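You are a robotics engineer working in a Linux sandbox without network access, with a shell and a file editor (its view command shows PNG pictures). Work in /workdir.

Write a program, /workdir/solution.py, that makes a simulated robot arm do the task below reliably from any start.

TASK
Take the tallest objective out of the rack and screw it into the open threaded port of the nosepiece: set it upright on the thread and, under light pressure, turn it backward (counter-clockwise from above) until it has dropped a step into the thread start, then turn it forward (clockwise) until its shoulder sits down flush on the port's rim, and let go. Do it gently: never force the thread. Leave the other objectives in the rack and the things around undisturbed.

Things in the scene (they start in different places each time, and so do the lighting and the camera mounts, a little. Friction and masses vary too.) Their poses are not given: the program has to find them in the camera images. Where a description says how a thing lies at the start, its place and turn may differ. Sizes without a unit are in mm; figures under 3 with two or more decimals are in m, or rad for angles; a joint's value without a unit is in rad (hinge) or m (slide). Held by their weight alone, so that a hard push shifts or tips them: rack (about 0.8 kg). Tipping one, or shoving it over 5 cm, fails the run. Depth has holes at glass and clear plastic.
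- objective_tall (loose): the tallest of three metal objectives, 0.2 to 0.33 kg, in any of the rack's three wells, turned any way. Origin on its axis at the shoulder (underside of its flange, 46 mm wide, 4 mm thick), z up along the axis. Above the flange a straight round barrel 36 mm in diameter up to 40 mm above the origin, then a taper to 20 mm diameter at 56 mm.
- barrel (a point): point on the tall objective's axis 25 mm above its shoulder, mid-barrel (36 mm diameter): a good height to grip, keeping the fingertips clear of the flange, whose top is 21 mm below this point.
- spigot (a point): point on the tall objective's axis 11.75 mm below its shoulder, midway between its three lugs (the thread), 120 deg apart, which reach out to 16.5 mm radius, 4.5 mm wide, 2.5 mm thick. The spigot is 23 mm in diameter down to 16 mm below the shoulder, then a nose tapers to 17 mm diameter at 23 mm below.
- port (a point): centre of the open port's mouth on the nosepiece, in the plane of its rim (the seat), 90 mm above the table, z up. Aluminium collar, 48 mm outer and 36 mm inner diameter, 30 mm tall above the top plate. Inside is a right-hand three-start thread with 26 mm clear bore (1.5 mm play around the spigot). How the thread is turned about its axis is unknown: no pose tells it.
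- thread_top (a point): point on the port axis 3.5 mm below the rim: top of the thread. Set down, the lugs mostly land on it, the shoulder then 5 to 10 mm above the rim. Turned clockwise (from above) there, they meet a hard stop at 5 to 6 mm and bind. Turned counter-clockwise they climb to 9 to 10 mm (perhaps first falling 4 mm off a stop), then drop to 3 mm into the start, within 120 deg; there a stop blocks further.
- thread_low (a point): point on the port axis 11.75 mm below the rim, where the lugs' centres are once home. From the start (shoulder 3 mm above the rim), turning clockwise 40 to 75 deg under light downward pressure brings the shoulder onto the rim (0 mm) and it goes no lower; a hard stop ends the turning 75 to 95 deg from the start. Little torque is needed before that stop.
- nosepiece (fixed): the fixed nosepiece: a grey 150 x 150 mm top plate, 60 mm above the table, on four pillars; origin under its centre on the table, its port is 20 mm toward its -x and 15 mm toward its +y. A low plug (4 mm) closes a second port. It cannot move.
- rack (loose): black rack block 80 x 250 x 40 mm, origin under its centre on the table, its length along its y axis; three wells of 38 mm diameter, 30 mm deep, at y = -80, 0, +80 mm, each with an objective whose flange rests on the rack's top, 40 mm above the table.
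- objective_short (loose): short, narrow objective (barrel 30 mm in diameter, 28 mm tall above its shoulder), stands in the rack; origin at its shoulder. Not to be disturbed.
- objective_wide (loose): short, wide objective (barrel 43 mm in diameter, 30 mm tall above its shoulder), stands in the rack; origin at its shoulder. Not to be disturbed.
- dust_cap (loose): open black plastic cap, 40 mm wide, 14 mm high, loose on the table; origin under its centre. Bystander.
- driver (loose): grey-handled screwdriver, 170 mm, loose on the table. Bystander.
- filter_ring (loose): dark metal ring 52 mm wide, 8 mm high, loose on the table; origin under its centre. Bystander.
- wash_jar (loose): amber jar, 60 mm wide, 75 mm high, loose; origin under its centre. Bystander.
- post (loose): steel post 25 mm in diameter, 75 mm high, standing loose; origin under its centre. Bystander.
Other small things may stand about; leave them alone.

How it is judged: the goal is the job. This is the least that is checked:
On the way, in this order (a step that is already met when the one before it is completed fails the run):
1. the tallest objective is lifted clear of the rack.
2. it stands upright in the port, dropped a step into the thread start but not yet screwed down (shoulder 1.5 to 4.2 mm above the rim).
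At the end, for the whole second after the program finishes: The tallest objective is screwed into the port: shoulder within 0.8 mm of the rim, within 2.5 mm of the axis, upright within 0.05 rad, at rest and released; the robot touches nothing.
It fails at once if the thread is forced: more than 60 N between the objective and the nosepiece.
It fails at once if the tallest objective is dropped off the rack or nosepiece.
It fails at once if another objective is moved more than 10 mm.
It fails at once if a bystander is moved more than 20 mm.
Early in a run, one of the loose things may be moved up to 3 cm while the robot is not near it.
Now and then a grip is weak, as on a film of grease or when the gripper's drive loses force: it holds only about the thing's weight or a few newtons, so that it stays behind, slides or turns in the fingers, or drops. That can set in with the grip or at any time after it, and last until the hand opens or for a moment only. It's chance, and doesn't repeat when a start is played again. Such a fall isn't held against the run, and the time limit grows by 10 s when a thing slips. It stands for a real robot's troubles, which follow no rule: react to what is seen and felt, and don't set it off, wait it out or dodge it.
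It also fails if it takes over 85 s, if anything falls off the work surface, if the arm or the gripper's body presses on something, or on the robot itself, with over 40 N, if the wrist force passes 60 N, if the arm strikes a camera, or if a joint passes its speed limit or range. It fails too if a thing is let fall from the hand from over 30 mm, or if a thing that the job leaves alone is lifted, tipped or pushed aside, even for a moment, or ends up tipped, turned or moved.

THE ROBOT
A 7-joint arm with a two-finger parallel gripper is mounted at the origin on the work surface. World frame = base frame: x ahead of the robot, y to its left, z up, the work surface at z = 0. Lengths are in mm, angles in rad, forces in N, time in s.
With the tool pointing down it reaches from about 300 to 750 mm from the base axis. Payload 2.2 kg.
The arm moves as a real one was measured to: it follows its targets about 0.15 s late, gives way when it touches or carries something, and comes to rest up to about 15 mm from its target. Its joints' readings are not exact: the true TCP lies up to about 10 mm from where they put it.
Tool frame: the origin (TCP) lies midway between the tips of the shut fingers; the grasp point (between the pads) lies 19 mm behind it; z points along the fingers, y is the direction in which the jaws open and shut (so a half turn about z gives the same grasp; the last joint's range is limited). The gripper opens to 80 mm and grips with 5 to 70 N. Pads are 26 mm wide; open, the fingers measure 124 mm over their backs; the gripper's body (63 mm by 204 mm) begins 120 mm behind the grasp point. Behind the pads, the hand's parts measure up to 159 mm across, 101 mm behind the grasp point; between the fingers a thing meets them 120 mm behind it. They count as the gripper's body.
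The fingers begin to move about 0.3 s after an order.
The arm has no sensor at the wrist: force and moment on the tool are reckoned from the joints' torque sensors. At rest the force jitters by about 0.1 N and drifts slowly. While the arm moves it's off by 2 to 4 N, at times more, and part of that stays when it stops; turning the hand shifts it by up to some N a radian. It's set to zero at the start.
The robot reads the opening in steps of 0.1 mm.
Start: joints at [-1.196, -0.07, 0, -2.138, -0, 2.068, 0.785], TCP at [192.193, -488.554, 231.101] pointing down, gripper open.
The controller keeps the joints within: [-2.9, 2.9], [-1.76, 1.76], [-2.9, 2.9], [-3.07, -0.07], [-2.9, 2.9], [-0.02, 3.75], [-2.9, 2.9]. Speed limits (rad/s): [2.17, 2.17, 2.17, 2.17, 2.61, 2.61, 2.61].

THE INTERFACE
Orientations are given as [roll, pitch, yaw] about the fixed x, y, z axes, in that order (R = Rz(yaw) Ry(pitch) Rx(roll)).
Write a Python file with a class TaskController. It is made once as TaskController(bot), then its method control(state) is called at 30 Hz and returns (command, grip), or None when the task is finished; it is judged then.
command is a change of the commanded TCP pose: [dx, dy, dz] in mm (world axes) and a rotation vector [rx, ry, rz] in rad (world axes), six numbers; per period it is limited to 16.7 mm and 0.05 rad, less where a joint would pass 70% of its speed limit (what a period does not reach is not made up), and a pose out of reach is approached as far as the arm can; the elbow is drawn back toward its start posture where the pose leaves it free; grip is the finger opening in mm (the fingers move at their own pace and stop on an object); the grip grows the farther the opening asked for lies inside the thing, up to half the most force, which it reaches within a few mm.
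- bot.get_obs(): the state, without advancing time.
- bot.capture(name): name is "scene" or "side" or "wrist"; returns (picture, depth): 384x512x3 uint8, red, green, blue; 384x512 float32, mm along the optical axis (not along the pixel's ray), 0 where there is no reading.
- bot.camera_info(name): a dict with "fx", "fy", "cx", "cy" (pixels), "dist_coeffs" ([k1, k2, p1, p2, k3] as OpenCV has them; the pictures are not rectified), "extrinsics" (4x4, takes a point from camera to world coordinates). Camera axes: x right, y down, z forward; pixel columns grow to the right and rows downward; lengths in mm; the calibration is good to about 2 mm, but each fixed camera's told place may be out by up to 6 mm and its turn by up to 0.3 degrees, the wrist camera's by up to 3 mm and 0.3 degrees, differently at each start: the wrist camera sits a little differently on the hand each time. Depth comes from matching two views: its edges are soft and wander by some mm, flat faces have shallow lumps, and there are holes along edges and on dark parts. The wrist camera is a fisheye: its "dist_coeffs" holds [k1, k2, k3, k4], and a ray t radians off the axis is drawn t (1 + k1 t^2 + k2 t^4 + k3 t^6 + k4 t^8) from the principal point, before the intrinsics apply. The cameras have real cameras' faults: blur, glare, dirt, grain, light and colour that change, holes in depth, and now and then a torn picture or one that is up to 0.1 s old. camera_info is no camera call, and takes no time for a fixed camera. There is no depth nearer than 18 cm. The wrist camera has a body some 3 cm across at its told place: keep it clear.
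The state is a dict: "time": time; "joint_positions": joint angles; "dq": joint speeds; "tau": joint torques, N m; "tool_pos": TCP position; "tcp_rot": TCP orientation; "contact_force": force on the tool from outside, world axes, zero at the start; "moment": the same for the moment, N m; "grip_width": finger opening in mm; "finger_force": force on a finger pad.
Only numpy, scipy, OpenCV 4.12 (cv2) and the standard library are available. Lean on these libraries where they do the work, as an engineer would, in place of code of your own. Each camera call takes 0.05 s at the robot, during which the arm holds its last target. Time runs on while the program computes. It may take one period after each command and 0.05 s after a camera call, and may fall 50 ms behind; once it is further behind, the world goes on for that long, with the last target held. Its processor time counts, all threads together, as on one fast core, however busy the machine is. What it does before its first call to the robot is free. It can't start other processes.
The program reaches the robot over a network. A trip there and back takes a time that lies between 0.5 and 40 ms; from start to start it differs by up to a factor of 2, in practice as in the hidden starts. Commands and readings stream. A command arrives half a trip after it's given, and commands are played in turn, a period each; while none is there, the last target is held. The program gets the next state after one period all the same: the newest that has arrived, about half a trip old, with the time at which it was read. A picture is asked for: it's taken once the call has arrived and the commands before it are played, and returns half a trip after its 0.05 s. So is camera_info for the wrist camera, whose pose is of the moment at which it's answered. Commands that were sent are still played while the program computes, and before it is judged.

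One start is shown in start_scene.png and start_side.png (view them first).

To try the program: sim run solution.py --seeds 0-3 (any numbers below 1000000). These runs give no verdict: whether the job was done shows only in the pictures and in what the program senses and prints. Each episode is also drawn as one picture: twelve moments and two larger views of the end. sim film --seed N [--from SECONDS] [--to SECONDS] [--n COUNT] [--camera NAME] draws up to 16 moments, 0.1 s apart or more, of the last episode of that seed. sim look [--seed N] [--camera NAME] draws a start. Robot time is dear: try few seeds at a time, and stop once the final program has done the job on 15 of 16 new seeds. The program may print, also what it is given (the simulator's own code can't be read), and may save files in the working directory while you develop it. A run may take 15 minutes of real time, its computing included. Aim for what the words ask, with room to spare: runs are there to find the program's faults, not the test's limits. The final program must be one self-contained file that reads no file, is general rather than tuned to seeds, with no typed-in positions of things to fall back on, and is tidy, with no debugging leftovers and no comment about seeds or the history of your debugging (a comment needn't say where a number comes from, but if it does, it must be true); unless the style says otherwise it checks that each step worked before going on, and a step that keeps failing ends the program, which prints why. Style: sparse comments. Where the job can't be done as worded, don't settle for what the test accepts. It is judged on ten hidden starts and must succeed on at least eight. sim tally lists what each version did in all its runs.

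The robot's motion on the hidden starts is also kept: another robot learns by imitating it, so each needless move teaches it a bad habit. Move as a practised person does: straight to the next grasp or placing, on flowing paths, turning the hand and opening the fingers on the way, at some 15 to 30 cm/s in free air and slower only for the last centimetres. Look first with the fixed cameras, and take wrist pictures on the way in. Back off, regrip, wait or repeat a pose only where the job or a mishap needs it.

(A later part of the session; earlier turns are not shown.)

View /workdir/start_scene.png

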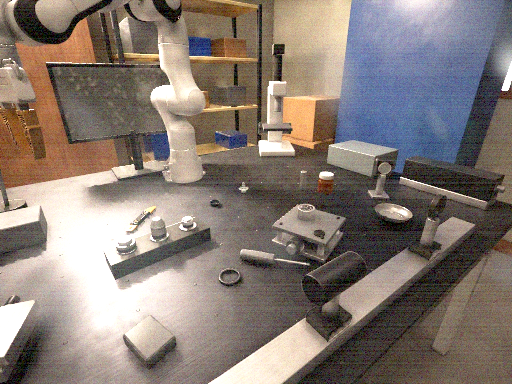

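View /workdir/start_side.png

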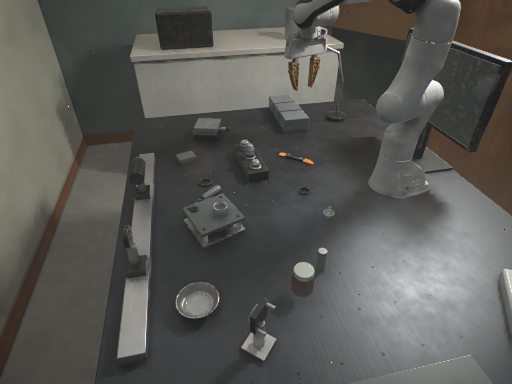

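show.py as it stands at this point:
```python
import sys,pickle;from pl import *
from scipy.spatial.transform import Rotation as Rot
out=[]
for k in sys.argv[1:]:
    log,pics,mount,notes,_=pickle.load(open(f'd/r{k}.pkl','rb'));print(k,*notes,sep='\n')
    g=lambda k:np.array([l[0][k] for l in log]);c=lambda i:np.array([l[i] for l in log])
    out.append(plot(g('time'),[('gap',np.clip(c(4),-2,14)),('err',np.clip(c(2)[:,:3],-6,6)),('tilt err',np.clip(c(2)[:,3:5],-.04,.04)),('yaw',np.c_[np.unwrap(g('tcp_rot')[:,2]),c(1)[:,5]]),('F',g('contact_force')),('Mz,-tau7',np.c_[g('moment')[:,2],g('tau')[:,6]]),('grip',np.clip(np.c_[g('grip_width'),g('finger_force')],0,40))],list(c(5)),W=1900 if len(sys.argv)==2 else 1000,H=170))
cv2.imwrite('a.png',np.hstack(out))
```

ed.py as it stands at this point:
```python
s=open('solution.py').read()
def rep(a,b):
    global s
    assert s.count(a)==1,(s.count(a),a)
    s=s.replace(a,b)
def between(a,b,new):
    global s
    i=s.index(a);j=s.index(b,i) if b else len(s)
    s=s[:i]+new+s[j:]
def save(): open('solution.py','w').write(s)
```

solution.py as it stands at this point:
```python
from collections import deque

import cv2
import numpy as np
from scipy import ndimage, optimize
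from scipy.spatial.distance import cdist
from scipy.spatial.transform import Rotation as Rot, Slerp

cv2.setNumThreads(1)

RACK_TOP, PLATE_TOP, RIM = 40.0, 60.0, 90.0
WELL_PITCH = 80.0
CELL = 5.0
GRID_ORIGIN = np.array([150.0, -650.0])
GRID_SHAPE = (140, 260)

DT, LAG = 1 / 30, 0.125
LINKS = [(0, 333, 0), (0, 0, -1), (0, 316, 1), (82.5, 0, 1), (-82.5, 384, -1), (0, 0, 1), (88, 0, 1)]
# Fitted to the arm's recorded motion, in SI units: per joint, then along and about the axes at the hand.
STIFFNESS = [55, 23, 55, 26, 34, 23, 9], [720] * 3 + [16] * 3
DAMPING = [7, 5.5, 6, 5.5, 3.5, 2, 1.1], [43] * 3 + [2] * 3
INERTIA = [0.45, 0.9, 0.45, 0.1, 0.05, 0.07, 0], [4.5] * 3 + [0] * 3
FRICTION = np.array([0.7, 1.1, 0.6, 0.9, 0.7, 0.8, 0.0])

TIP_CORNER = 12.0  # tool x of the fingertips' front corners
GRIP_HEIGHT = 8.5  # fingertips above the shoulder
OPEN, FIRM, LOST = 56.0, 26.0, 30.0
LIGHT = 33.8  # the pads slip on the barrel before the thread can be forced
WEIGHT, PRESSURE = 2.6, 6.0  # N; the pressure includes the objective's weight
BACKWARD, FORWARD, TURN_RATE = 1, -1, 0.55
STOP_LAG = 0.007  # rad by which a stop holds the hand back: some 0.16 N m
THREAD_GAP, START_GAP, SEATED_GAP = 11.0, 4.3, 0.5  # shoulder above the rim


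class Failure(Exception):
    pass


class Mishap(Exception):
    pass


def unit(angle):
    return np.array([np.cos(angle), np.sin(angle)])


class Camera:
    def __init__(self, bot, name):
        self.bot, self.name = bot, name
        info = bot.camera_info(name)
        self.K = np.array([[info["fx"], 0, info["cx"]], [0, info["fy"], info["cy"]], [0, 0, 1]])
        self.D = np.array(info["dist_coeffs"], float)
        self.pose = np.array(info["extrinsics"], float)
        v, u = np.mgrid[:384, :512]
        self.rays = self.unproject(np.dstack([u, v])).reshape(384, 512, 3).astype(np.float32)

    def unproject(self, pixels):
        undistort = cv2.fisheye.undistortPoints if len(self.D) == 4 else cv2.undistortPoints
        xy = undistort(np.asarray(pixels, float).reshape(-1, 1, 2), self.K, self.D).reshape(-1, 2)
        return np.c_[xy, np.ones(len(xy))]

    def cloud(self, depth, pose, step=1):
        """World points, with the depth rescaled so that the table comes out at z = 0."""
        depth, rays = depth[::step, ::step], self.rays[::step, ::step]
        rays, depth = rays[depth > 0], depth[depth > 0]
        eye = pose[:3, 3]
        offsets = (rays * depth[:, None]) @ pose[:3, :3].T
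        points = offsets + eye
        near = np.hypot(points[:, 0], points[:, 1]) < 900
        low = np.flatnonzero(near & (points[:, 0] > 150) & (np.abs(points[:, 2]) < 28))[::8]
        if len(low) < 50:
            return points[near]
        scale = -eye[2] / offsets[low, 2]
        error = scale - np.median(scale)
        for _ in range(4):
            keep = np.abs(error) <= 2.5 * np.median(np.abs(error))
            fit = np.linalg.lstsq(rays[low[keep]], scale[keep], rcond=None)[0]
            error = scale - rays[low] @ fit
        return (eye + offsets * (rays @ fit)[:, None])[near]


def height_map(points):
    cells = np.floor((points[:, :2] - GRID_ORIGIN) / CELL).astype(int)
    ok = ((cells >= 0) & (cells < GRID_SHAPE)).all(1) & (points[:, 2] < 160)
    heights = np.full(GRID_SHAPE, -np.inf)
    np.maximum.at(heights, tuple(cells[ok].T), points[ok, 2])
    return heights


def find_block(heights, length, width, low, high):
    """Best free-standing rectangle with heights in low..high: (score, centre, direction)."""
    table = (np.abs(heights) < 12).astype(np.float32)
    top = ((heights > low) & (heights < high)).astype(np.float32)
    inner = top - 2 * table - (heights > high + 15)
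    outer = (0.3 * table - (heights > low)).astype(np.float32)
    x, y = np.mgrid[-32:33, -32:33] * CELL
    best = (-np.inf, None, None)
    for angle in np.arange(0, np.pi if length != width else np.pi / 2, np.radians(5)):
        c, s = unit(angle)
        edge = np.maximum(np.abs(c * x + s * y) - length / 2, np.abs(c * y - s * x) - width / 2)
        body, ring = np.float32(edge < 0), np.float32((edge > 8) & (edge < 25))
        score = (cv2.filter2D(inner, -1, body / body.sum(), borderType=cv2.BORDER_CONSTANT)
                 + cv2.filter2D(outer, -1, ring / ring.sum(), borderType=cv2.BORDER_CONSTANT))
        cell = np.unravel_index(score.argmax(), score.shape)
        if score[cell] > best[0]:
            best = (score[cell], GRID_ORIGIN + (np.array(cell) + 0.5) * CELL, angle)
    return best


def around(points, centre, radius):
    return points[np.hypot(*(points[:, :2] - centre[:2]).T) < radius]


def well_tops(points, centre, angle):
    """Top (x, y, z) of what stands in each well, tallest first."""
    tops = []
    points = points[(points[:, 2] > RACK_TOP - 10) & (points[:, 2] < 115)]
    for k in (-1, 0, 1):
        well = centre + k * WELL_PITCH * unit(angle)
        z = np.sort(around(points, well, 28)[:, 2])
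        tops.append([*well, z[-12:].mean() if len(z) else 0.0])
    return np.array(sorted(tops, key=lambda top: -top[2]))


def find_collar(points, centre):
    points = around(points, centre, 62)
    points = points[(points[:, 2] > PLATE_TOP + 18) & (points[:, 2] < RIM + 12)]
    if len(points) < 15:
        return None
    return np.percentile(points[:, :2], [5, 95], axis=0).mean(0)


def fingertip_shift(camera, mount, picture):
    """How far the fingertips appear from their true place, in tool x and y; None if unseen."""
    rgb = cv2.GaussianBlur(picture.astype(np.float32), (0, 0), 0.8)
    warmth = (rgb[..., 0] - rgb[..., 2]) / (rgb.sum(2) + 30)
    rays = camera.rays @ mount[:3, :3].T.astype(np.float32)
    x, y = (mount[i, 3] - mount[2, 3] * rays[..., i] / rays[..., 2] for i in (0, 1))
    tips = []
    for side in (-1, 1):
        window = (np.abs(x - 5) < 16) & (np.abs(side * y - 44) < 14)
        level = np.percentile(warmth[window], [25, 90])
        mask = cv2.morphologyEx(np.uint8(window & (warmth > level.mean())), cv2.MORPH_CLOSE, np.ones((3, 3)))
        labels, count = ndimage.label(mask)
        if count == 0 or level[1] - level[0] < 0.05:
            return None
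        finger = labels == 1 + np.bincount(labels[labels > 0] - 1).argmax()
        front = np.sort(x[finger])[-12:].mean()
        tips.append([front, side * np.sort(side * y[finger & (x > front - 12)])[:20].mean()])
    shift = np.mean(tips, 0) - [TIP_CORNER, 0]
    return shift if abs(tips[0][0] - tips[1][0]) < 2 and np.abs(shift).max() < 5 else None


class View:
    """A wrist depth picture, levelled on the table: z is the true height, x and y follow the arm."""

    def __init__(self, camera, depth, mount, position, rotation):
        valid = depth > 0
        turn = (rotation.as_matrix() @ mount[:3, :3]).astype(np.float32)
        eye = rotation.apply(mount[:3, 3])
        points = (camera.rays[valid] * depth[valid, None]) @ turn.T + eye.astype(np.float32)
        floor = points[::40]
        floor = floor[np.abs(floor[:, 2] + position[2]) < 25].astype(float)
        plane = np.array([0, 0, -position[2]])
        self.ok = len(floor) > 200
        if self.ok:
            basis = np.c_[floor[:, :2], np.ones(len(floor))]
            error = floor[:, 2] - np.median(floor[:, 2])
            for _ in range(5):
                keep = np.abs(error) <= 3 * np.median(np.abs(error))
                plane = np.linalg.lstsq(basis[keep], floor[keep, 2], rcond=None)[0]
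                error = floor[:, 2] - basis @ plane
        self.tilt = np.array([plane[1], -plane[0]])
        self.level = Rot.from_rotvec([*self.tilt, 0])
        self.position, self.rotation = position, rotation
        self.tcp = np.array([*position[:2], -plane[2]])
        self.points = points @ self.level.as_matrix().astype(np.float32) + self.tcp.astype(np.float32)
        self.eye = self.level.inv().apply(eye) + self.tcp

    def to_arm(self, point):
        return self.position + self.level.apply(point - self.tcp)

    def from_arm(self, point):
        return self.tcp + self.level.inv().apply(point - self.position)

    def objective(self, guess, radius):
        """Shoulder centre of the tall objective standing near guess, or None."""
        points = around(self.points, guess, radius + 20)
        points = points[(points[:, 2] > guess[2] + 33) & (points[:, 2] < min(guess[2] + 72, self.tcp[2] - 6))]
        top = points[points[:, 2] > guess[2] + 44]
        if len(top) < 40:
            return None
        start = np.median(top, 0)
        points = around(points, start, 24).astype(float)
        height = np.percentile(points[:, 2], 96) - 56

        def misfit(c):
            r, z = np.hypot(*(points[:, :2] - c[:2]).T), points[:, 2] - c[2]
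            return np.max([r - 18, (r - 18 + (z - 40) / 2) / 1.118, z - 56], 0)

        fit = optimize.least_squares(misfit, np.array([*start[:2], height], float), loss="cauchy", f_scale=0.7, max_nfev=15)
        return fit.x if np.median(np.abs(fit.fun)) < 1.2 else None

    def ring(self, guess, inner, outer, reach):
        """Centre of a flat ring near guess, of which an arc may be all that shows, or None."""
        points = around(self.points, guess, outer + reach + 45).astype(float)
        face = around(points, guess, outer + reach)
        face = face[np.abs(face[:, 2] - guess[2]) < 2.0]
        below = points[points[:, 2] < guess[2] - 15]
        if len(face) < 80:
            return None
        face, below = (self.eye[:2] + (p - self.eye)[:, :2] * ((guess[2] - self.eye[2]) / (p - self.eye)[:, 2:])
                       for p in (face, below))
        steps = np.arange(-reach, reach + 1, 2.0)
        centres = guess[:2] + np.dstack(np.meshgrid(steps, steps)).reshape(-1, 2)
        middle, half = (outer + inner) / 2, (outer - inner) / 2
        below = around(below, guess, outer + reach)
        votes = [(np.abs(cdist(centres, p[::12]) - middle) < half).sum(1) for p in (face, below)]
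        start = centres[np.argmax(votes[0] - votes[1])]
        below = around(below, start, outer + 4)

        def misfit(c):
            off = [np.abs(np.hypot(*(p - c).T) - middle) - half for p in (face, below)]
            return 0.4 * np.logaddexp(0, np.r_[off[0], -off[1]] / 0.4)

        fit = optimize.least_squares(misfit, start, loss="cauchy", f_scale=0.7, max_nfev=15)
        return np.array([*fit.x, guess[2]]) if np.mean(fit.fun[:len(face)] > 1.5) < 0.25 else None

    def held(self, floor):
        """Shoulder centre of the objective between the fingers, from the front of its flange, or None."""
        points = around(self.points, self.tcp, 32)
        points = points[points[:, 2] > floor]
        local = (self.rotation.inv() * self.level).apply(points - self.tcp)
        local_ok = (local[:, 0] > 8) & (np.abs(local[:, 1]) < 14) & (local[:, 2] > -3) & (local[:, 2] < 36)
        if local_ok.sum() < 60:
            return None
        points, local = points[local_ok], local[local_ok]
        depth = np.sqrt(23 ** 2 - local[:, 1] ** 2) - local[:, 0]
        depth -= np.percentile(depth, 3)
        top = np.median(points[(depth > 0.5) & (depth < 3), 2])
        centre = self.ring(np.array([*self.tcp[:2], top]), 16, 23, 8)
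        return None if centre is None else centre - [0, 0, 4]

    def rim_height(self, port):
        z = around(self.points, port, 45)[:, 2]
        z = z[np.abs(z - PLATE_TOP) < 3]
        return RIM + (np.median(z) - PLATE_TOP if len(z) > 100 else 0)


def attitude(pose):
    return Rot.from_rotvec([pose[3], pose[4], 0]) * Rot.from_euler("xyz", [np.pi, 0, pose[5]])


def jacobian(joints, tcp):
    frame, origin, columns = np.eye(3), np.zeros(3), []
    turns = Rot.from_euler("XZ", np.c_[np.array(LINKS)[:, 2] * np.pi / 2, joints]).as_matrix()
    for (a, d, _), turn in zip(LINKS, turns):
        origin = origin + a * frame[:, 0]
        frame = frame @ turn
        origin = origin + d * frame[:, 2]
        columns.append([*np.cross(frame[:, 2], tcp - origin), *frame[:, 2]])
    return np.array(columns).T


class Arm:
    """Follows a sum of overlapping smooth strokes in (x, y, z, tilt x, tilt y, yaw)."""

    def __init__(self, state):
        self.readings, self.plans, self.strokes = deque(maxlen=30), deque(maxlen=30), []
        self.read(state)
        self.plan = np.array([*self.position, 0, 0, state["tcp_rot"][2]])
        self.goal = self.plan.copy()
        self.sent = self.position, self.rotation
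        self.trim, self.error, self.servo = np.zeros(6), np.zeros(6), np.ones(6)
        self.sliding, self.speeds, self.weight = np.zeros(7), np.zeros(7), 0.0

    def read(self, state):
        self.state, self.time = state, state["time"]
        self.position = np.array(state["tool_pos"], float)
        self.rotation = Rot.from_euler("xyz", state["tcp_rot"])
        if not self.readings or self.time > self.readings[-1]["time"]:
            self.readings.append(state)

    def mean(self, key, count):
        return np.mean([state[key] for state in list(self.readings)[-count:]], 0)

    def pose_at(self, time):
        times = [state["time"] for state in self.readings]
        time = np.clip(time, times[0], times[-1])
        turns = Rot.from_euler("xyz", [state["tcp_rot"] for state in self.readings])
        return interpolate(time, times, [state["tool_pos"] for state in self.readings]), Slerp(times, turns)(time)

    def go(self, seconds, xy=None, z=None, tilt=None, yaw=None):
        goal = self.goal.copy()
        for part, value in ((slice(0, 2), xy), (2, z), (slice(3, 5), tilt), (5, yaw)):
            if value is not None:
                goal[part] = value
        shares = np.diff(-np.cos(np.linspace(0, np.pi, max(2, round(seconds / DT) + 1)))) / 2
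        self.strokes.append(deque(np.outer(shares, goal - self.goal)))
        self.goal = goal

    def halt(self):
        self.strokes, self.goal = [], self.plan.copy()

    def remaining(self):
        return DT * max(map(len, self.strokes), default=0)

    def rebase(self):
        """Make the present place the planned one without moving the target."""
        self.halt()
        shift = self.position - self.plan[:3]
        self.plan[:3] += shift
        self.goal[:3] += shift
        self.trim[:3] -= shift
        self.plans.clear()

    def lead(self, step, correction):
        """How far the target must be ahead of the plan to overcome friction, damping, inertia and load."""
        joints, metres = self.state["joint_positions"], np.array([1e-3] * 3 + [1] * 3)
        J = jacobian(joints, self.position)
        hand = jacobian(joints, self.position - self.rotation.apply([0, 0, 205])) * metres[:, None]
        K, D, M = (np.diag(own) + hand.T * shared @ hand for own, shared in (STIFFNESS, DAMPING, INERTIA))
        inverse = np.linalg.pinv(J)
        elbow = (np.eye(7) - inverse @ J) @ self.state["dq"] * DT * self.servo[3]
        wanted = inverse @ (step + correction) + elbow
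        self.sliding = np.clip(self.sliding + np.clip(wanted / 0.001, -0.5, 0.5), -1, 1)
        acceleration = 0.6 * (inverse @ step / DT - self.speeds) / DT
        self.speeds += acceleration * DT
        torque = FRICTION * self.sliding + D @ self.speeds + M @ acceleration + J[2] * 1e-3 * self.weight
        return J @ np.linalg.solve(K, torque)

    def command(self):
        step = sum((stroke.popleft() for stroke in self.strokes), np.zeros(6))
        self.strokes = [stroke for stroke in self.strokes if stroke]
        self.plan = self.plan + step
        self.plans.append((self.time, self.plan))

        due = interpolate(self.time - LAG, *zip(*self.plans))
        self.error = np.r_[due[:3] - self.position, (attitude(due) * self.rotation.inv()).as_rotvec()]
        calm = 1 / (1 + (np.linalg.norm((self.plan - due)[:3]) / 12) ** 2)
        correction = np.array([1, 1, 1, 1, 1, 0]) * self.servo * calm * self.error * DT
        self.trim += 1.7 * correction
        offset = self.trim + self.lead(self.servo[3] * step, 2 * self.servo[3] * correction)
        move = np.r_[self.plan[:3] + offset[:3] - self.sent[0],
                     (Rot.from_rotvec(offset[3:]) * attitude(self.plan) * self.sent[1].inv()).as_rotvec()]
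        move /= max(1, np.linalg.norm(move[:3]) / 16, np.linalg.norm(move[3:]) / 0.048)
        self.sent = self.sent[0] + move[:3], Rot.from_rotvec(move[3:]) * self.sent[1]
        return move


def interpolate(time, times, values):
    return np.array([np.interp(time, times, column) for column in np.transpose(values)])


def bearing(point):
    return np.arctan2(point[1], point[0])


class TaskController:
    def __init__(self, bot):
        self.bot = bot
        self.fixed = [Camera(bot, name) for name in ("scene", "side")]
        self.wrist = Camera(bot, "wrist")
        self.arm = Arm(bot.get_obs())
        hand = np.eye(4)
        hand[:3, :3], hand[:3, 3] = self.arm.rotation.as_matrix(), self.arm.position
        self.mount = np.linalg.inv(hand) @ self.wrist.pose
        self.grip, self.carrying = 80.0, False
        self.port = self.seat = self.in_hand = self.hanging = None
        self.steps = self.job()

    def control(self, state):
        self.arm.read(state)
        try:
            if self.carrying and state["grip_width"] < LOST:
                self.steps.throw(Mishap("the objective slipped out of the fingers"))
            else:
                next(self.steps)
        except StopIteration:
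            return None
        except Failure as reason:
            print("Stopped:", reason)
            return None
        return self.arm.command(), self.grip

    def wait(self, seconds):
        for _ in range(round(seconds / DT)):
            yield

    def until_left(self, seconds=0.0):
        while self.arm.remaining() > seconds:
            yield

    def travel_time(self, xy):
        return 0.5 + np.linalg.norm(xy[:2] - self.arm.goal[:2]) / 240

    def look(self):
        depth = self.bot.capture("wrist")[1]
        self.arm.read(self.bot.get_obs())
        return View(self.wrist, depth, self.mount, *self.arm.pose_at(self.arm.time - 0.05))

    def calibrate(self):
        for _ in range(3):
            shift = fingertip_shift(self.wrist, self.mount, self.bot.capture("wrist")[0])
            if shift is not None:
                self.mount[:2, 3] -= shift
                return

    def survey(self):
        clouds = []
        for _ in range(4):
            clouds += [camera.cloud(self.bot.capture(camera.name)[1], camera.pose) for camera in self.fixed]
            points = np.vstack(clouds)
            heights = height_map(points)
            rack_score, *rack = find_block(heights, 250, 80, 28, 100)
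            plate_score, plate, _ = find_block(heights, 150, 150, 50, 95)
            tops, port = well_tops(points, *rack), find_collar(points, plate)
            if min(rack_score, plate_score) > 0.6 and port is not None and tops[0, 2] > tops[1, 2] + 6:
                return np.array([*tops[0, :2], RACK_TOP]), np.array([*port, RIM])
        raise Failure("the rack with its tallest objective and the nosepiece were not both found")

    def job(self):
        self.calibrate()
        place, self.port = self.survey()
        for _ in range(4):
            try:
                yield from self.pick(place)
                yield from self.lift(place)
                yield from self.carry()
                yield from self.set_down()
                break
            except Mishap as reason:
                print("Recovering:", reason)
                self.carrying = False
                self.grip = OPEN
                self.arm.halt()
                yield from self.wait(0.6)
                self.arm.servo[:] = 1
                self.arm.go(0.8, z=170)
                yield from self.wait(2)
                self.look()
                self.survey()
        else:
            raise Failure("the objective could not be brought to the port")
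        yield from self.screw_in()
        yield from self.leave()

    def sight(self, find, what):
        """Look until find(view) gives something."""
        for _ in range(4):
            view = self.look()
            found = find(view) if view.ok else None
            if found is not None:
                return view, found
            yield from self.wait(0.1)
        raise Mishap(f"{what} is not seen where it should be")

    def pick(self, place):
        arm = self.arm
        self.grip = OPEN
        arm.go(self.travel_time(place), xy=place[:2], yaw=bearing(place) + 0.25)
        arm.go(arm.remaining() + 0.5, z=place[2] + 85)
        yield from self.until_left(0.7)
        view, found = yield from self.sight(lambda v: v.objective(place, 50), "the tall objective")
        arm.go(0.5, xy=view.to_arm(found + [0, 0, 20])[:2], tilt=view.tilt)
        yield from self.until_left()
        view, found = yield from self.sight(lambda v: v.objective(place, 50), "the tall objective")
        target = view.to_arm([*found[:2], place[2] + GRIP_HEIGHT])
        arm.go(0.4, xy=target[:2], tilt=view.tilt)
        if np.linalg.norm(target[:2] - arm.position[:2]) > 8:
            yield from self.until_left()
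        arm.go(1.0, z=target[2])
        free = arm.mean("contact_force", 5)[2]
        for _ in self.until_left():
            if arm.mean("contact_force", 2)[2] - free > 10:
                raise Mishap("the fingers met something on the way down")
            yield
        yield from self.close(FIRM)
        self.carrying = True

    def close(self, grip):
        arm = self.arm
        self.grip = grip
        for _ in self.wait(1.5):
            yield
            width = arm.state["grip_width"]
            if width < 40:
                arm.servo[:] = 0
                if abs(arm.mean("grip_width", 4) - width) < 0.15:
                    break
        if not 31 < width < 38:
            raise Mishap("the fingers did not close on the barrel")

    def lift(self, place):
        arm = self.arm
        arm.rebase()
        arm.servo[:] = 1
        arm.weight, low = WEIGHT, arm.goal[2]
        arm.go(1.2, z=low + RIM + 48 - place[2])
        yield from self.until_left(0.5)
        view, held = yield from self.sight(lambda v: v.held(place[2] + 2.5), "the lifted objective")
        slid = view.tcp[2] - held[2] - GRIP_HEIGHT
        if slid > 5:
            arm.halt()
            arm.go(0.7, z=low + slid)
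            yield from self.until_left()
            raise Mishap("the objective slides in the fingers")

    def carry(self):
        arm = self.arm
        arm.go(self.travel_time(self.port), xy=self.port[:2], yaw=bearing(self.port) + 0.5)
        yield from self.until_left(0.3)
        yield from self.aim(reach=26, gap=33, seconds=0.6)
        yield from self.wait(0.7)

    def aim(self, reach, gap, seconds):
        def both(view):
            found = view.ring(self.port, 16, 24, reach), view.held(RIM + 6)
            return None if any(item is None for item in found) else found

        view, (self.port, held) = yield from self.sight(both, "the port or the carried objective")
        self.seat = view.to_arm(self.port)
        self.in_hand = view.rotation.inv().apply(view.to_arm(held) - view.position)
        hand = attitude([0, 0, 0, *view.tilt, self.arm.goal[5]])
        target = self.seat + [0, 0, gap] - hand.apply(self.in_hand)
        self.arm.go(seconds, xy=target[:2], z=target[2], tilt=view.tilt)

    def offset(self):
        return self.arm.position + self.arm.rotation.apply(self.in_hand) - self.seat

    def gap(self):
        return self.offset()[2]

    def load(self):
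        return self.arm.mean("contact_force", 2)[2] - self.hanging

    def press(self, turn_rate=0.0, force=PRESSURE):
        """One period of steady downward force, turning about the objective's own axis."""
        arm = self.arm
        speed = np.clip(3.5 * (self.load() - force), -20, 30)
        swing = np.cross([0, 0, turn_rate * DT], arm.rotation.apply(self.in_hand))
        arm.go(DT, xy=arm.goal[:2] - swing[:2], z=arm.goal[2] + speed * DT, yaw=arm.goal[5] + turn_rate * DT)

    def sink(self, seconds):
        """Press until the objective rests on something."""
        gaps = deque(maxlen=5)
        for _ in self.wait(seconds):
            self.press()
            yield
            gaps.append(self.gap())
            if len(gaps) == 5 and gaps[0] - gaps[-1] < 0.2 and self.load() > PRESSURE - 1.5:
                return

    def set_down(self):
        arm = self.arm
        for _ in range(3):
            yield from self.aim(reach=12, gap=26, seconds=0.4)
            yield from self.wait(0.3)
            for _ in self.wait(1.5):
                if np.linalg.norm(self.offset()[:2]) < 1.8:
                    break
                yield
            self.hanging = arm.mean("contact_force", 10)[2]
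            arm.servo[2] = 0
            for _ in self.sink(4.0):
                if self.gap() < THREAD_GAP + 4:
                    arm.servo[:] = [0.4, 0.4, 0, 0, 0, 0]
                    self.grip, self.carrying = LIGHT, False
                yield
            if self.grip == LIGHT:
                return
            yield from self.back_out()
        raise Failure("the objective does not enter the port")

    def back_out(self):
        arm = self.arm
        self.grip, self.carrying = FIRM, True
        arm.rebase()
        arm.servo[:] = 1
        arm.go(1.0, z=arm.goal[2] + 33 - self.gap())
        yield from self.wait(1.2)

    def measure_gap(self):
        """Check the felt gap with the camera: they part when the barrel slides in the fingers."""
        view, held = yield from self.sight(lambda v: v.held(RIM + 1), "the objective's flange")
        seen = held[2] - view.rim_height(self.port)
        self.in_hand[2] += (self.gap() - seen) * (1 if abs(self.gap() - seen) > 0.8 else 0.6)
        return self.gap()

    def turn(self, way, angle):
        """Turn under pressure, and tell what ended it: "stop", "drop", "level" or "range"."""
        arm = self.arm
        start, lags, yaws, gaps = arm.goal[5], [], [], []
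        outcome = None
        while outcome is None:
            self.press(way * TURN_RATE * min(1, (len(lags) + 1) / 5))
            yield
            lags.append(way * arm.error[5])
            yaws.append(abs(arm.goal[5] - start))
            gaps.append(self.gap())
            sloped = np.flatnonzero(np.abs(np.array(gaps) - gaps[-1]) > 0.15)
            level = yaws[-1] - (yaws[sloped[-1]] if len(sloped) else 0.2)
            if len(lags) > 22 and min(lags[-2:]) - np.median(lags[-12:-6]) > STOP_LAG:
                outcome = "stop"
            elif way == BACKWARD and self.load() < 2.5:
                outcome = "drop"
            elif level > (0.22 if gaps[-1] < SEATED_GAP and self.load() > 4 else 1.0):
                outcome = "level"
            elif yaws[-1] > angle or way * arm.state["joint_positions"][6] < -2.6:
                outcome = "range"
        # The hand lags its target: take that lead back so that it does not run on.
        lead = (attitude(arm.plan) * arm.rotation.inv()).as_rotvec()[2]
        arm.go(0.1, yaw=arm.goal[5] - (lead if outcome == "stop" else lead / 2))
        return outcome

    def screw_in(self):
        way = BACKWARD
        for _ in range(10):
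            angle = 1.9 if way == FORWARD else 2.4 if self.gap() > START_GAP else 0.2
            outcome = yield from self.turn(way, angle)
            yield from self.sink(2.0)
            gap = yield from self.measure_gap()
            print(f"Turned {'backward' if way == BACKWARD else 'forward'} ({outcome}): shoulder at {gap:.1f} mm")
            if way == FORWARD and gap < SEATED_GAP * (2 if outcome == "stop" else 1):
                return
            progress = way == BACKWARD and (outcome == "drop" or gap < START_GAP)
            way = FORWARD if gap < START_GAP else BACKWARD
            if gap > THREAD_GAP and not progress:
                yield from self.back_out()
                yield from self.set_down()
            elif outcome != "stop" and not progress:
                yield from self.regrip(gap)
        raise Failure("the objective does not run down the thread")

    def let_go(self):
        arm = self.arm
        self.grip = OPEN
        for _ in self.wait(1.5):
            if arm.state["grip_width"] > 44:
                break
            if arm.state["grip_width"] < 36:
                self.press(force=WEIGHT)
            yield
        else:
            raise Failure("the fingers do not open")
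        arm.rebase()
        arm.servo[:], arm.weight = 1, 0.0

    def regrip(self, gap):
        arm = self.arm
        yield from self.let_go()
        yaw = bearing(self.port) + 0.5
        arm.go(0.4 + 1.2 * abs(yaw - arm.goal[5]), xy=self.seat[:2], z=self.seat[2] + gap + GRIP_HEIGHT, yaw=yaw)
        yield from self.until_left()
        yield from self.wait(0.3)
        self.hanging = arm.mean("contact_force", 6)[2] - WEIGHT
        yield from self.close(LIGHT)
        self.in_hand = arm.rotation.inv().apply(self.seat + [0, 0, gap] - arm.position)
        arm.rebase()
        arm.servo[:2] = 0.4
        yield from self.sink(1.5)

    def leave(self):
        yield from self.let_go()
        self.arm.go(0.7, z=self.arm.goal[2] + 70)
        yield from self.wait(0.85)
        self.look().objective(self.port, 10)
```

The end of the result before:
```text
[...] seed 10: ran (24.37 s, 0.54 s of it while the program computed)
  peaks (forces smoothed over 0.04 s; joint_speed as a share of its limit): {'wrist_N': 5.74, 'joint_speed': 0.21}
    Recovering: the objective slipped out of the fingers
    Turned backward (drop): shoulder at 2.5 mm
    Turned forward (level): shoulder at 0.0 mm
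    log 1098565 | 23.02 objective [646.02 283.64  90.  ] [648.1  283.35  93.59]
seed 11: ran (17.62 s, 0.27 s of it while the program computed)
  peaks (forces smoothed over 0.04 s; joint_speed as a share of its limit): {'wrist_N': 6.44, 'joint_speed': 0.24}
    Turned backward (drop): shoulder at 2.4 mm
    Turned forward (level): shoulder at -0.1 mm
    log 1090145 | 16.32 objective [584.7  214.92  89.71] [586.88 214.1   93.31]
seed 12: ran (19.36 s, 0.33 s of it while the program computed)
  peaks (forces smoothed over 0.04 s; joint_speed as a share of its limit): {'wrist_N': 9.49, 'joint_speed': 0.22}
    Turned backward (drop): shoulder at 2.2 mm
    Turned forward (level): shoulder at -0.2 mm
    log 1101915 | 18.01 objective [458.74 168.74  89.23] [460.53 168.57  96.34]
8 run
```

```bash
cd /workdir; python3 show.py 1101740 1098565
```

View /workdir/a.png

```text
1101740
2.67 objective [ 581.41 -272.98   39.13] [ 582.84 -275.17   43.82]
3.44 objective [ 581.93 -272.56   39.43] [ 583.19 -274.34   43.99]
5.91 held [ 581.98 -274.02   94.03] [-1.68 -0.85  9.82]
8.68 ring [538.38 327.68  90.  ] [539.9  327.7   94.57]
8.68 held [530.55 304.3  136.78] [-1.46 -0.79 10.32]
9.44 ring [538.94 327.14  90.  ] [540.05 327.19  94.6 ]
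9.44 held [539.51 326.67 121.72] [-1.55 -1.01  9.88]
12.04 held [540.22 327.88  98.68] [-0.75 -0.14  9.53]
12.63 held [540.01 327.18  94.84] [-1.73 -0.09 10.06]
16.19 held [538.1  327.49  92.25] [-0.89 -0.22  9.57]
18.75 held [539.25 328.54  89.76] [-1.29  0.03  9.49]
20.14 objective [539.3  326.91  89.37] [541.39 326.96  94.14]
1098565
2.52 objective [ 566.96 -351.11   39.9 ] [ 568.24 -353.29   42.74]
3.29 objective [ 566.19 -351.4    39.71] [ 567.27 -353.14   42.82]
8.96 objective [ 565.95 -354.07   39.8 ] [ 567.44 -356.63   42.63]
9.72 objective [ 565.88 -354.01   40.03] [ 566.87 -355.77   43.35]
12.19 held [ 566.99 -355.59   93.58] [-0.5  -0.51  8.62]
15.16 ring [644.86 286.03  90.  ] [646.27 285.89  93.4 ]
15.16 held [633.25 273.96 136.52] [-0.64 -0.93  9.32]
15.93 ring [645.68 284.82  90.  ] [646.69 284.74  93.28]
15.93 held [646.2  284.64 121.28] [-0.36 -0.1   8.81]
18.93 held [646.76 284.83  92.49] [-0.2   0.5   8.68]
21.62 held [647.48 283.27  90.08] [0.  1.2 8.4]
23.02 objective [646.02 283.64  90.  ] [648.1  283.35  93.59]
```

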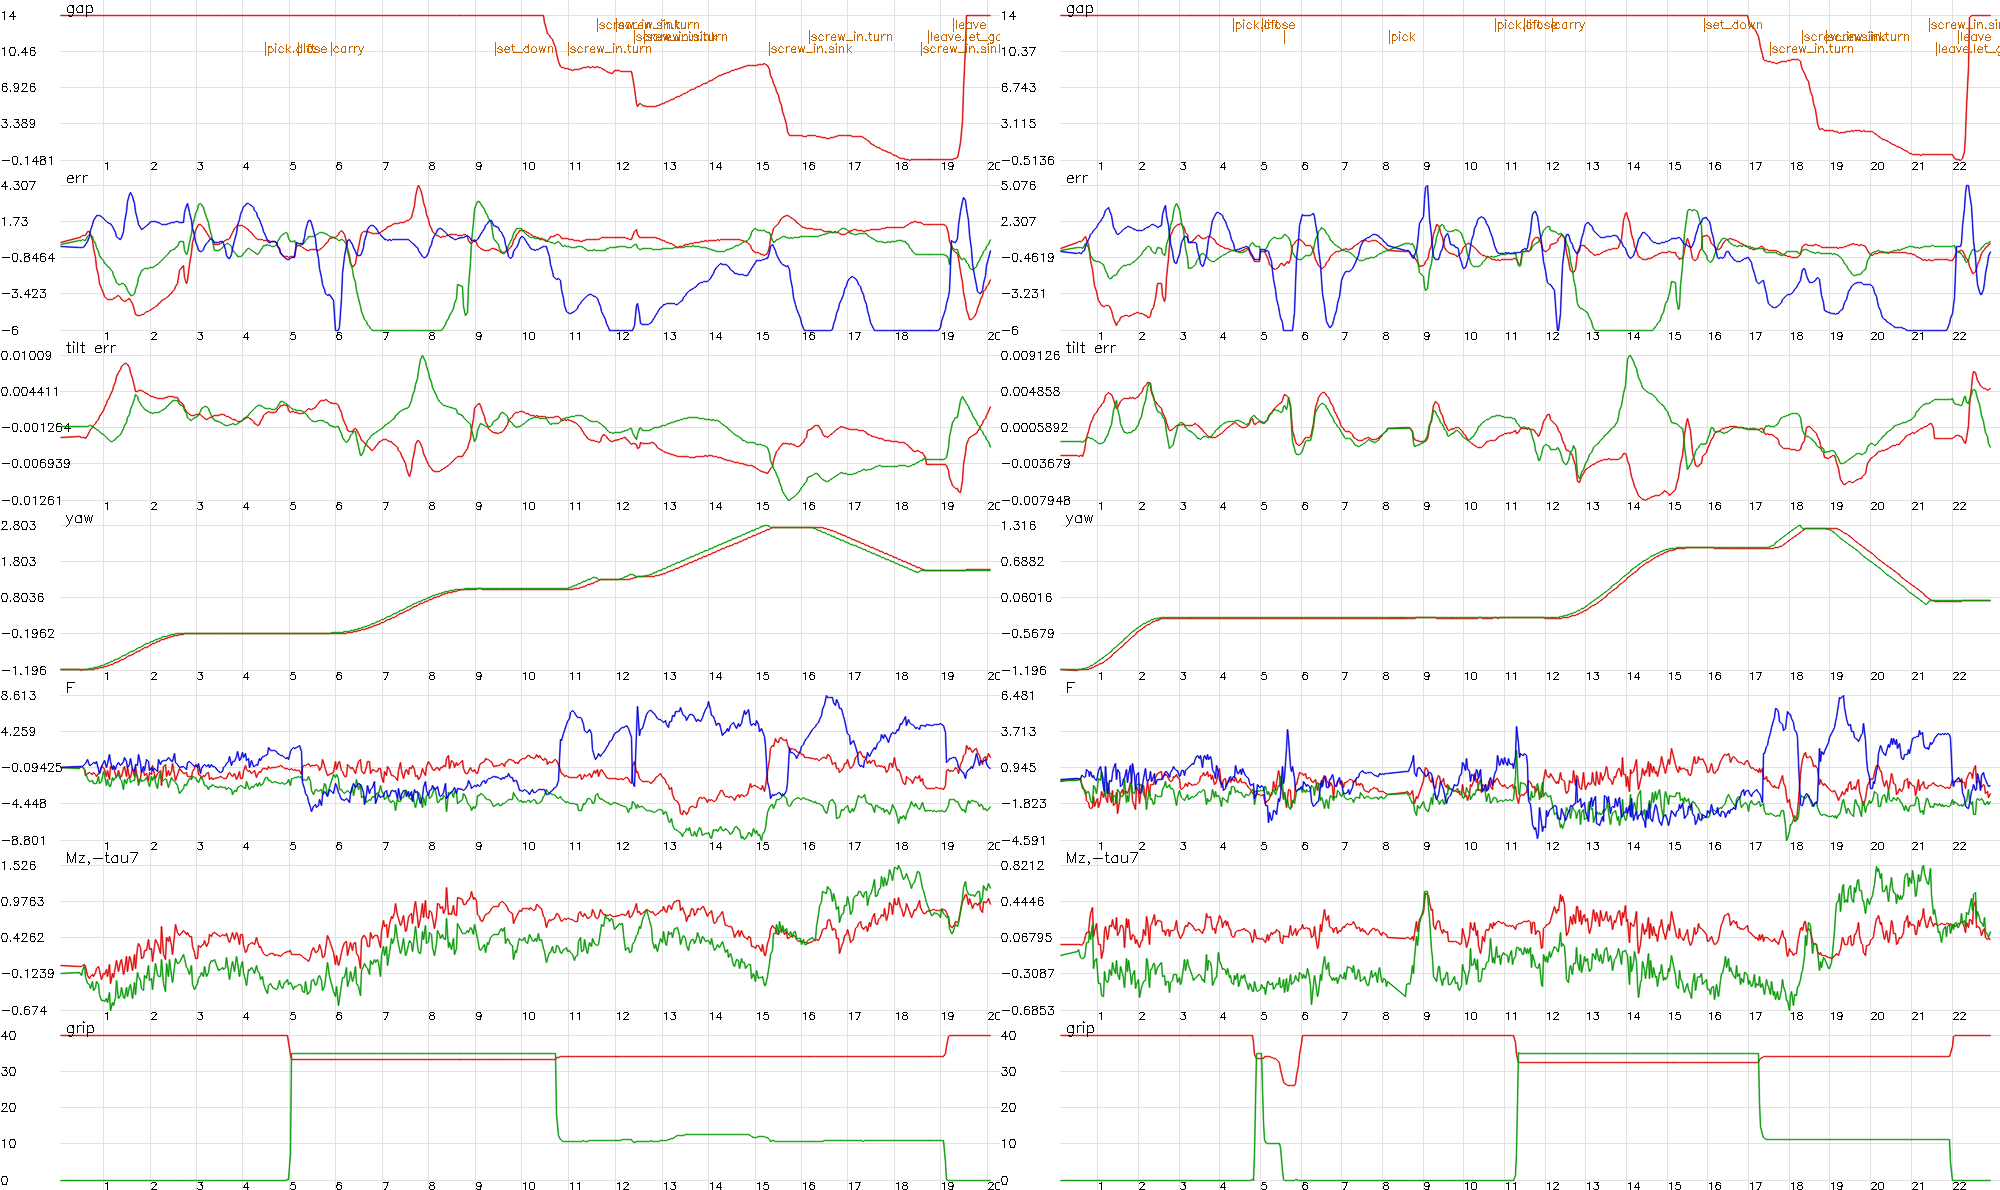

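```bash
cd /workdir; python3 - <<'E'
from ed import *
between("                self.carrying = False\n                self.grip = OPEN","        else:\n            raise Failure(\"the objective could",'''                place = yield from self.recover(place)
''')
rep("    def sight(self",'''    def recover(self, place):
        """Open, rise, and find where the objective stands now."""
        arm = self.arm
        arm.halt()
        if self.carrying and arm.state["grip_width"] >= LOST:
            raise Failure("the objective is in the hand, but it cannot be aimed at the port")
        self.grip, self.carrying = OPEN, False
        yield from self.wait(0.5)
        arm.rebase()
        arm.servo[:], arm.weight = 1, 0.0
        over_port = np.linalg.norm(arm.position[:2] - self.port[:2]) < 60
        arm.go(0.7, z=max(arm.goal[2], (RIM if over_port else place[2]) + HOVER))
        yield from self.wait(0.8)
        for _ in range(3):
            view = self.look()
            for holder in (place, self.port):
                found = view.objective(holder, 40)
                if found is not None and -3 < found[2] - holder[2] < 15:
                    return found
        return self.survey()[0]

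    def sight(self''')
rep("GRIP_HEIGHT = 8.5  # fingertips above the shoulder","GRIP_HEIGHT, HOVER = 8.5, 85.0  # fingertips above the shoulder")
rep('''        arm.go(self.travel_time(place), xy=place[:2], yaw=bearing(place) + 0.25)
        arm.go(arm.remaining() + 0.5, z=place[2] + 85)
        yield from self.until_left(0.7)
        view, found = yield from self.sight(lambda v: v.objective(place, 50), "the tall objective")
        arm.go(0.5, xy=view.to_arm(found + [0, 0, 20])[:2], tilt=view.tilt)
        yield from self.until_left()
''','''        if np.linalg.norm(place[:2] - arm.position[:2]) > 15:
            arm.go(self.travel_time(place), xy=place[:2], yaw=bearing(place) + 0.25)
            arm.go(arm.remaining() + 0.5, z=place[2] + HOVER)
            yield from self.until_left(0.7)
            view, found = yield from self.sight(lambda v: v.objective(place, 50), "the tall objective")
            arm.go(0.5, xy=view.to_arm(found + [0, 0, 20])[:2], tilt=view.tilt)
            yield from self.until_left()
''')
rep("        if slid > 5:\n",'        if slid > 5 or arm.mean("finger_force", 3) < 28:\n')
rep('''            arm.go(0.7, z=low + slid)
            yield from self.until_left()
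            raise Mishap("the objective slides in the fingers")''','''            arm.go(0.8, z=low + max(slid, 0))
            yield from self.until_left()
            self.carrying = False
            raise Mishap("the grip is weak")''')
rep("except Failure as reason:","except Failure as reason:")
rep("class Mishap(Exception):\n    pass","class Mishap(Failure):\n    \"\"\"A failure after which another try makes sense.\"\"\"")
rep("local[:, 2] < 36","local[:, 2] < 42")
rep("WEIGHT, PRESSURE = 2.6, 6.0","WEIGHT, PRESSURE = 2.6, 6.5")
rep('arm.mean("contact_force", 10)[2]','arm.mean("contact_force", 30)[2]')
rep("elif way == BACKWARD and self.load() < 2.5:","elif way == BACKWARD and (loads[-1] < max(2.0, max(loads[-5:]) - 4.5) or max(gaps) - gaps[-1] > 1.2):")
rep("start, lags, yaws, gaps = arm.goal[5], [], [], []","start, lags, yaws, gaps, loads = arm.goal[5], [], [], [], []")
rep("            gaps.append(self.gap())\n            sloped","            gaps.append(self.gap())\n            loads.append(self.load())\n            sloped")
rep('''        view, held = yield from self.sight(lambda v: v.held(RIM + 1), "the objective's flange")
''','''        view, held = yield from self.sight(lambda v: v.held(RIM + 1), "the objective's flange")
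''')
rep('''        self.look().objective(self.port, 10)
''','''        _, found = yield from self.sight(lambda v: v.objective(self.port, 10), "the released objective")
        if found[2] > RIM + 1.8:
            raise Failure("the released objective stands too high")
        print("Done: the objective is screwed in and released")
''')
rep('''raise Failure("the rack with its tallest objective and the nosepiece were not both found")''','''raise Failure("the tall objective is not seen standing in the rack, or the nosepiece is not seen")''')
rep("tops[0, 2] > tops[1, 2] + 6","tops[0, 2] > RACK_TOP + 40")
save()
E
cat > t5.py <<'E'
from solution import *;import pickle,glob
np.set_printoptions(precision=2,suppress=True,linewidth=150)
o=pickle.load(open('d/p1095408.pkl','rb'))
class B:
    def camera_info(s,n):return o[n][0]
C={n:Camera(B(),n) for n in('scene','side','wrist')}
for f in sorted(glob.glob('d/r*.pkl')):
    log,pics,mount,notes,poses=pickle.load(open(f,'rb'))
    P=np.vstack([C[n].cloud([p for p in pics if p[0]==n][0][1][1],T) for n,T in zip(('scene','side'),poses)]);H=height_map(P);out=[]
    for a in((250,80,28,100),(150,150,50,95)):
        r=find_block(H,*a);G=H.copy();i,j=((r[1]-GRID_ORIGIN)/CELL).astype(int);G[max(0,i-22):i+22,j-22:j+22]=0;r2=find_block(G,*a);out+=[round(float(r[0]),2),r[1],round(float(r2[0]),2),r2[1]]
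        if a[0]==250: w=well_tops(P,*r[1:])[:,2]
    print(f[3:-4],*out,w,mount[:2,3]-[68.28,-12.29],len(pics),sum('None' in n for n in notes),[n.split(']')[-2] for n in notes if 'held' in n][2])
E
python3 t5.py
```

```text
1089657 0.99 [ 512.5 -107.5] 0.43 [ 152.5 -547.5] 1.15 [522.5 322.5] 0.63 [ 192.5 -577.5] [92.46 69.68 66.91] [0.46 0.19] 11 0  [-0.05 -1.13  8.47
1090145 1.05 [422.5 -82.5] 0.42 [ 227.5 -627.5] 1.11 [587.5 192.5] 0.65 [ 192.5 -577.5] [90.83 69.05 64.23] [ 2.23 -0.76] 11 0  [ 0.1  -0.64 11.05
1095408 0.96 [ 452.5 -112.5] 0.42 [ 187.5 -612.5] 1.04 [492.5 247.5] 0.63 [ 187.5 -567.5] [94.66 70.46 65.04] [ 2.28 -0.23] 11 0  [-1.7  -0.61 19.85
1097071 1.06 [ 507.5 -147.5] 0.44 [ 152.5 -542.5] 1.09 [422.5 207.5] 0.61 [ 192.5 -572.5] [93.65 70.67 66.46] [ 1.09 -1.45] 11 0  [ 0.09 -1.6   8.63
1098202 0.95 [ 432.5 -152.5] 0.5 [ 152.5 -542.5] 1.13 [612.5 137.5] 0.61 [ 202.5 -577.5] [90.76 69.26 65.56] [1.46 2.3 ] 12 0  [-2.83 -0.16  5.02
1098565 1.04 [ 567.5 -337.5] 0.45 [ 152.5 -532.5] 1.19 [652.5 272.5] 0.59 [ 197.5 -572.5] [96.06 71.57 69.42] [1.55 2.16] 16 0  [-0.36 -0.1   8.81
1101740 1.03 [ 577.5 -262.5] 0.54 [527.5 347.5] 1.14 [547.5 307.5] 0.64 [ 192.5 -577.5] [94.95 70.72 67.42] [-2.31 -0.57] 13 0  [-1.55 -1.01  9.88
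1101915 1.02 [ 532.5 -227.5] 0.44 [ 232.5 -622.5] 1.12 [467.5 147.5] 0.71 [ 202.5 -577.5] [93.06 69.61 66.13] [-0.03  0.17] 11 0  [-0.19 -0.87  8.88
1102954 0.98 [ 572.5 -242.5] 0.41 [ 152.5 -527.5] 1.14 [642.5 202.5] 0.58 [ 202.5 -562.5] [94.57 70.84 67.49] [-0.13 -1.55] 11 0  [-1.55 -0.96  9.96
1111512 0.98 [ 427.5 -132.5] 0.4 [ 187.5 -612.5] 1.04 [657.5 127.5] 0.63 [ 192.5 -572.5] [93.19 69.47 66.17] [-1.04  0.66] 12 0  [-1.88  0.31  9.38
1113940 1.06 [ 472.5 -237.5] 0.47 [ 222.5 -627.5] 1.11 [547.5  97.5] 0.71 [ 197.5 -582.5] [93.38 70.3  67.15] [ 0.22 -0.03] 11 0  [-3.32 -0.5   8.78
1114717 1.0 [ 452.5 -257.5] 0.43 [ 232.5 -612.5] 1.13 [567.5 152.5] 0.71 [ 202.5 -567.5] [93.1  67.94 64.5 ] [ 1.8  -0.42] 12 0  [-2.58 -0.31  9.04
1128715 1.07 [ 552.5 -292.5] 0.45 [ 227.5 -627.5] 1.1 [532.5 227.5] 0.75 [ 202.5 -577.5] [92.63 69.66 69.31] [1.05 0.61] 11 0  [-0.79 -0.8  10.14
```

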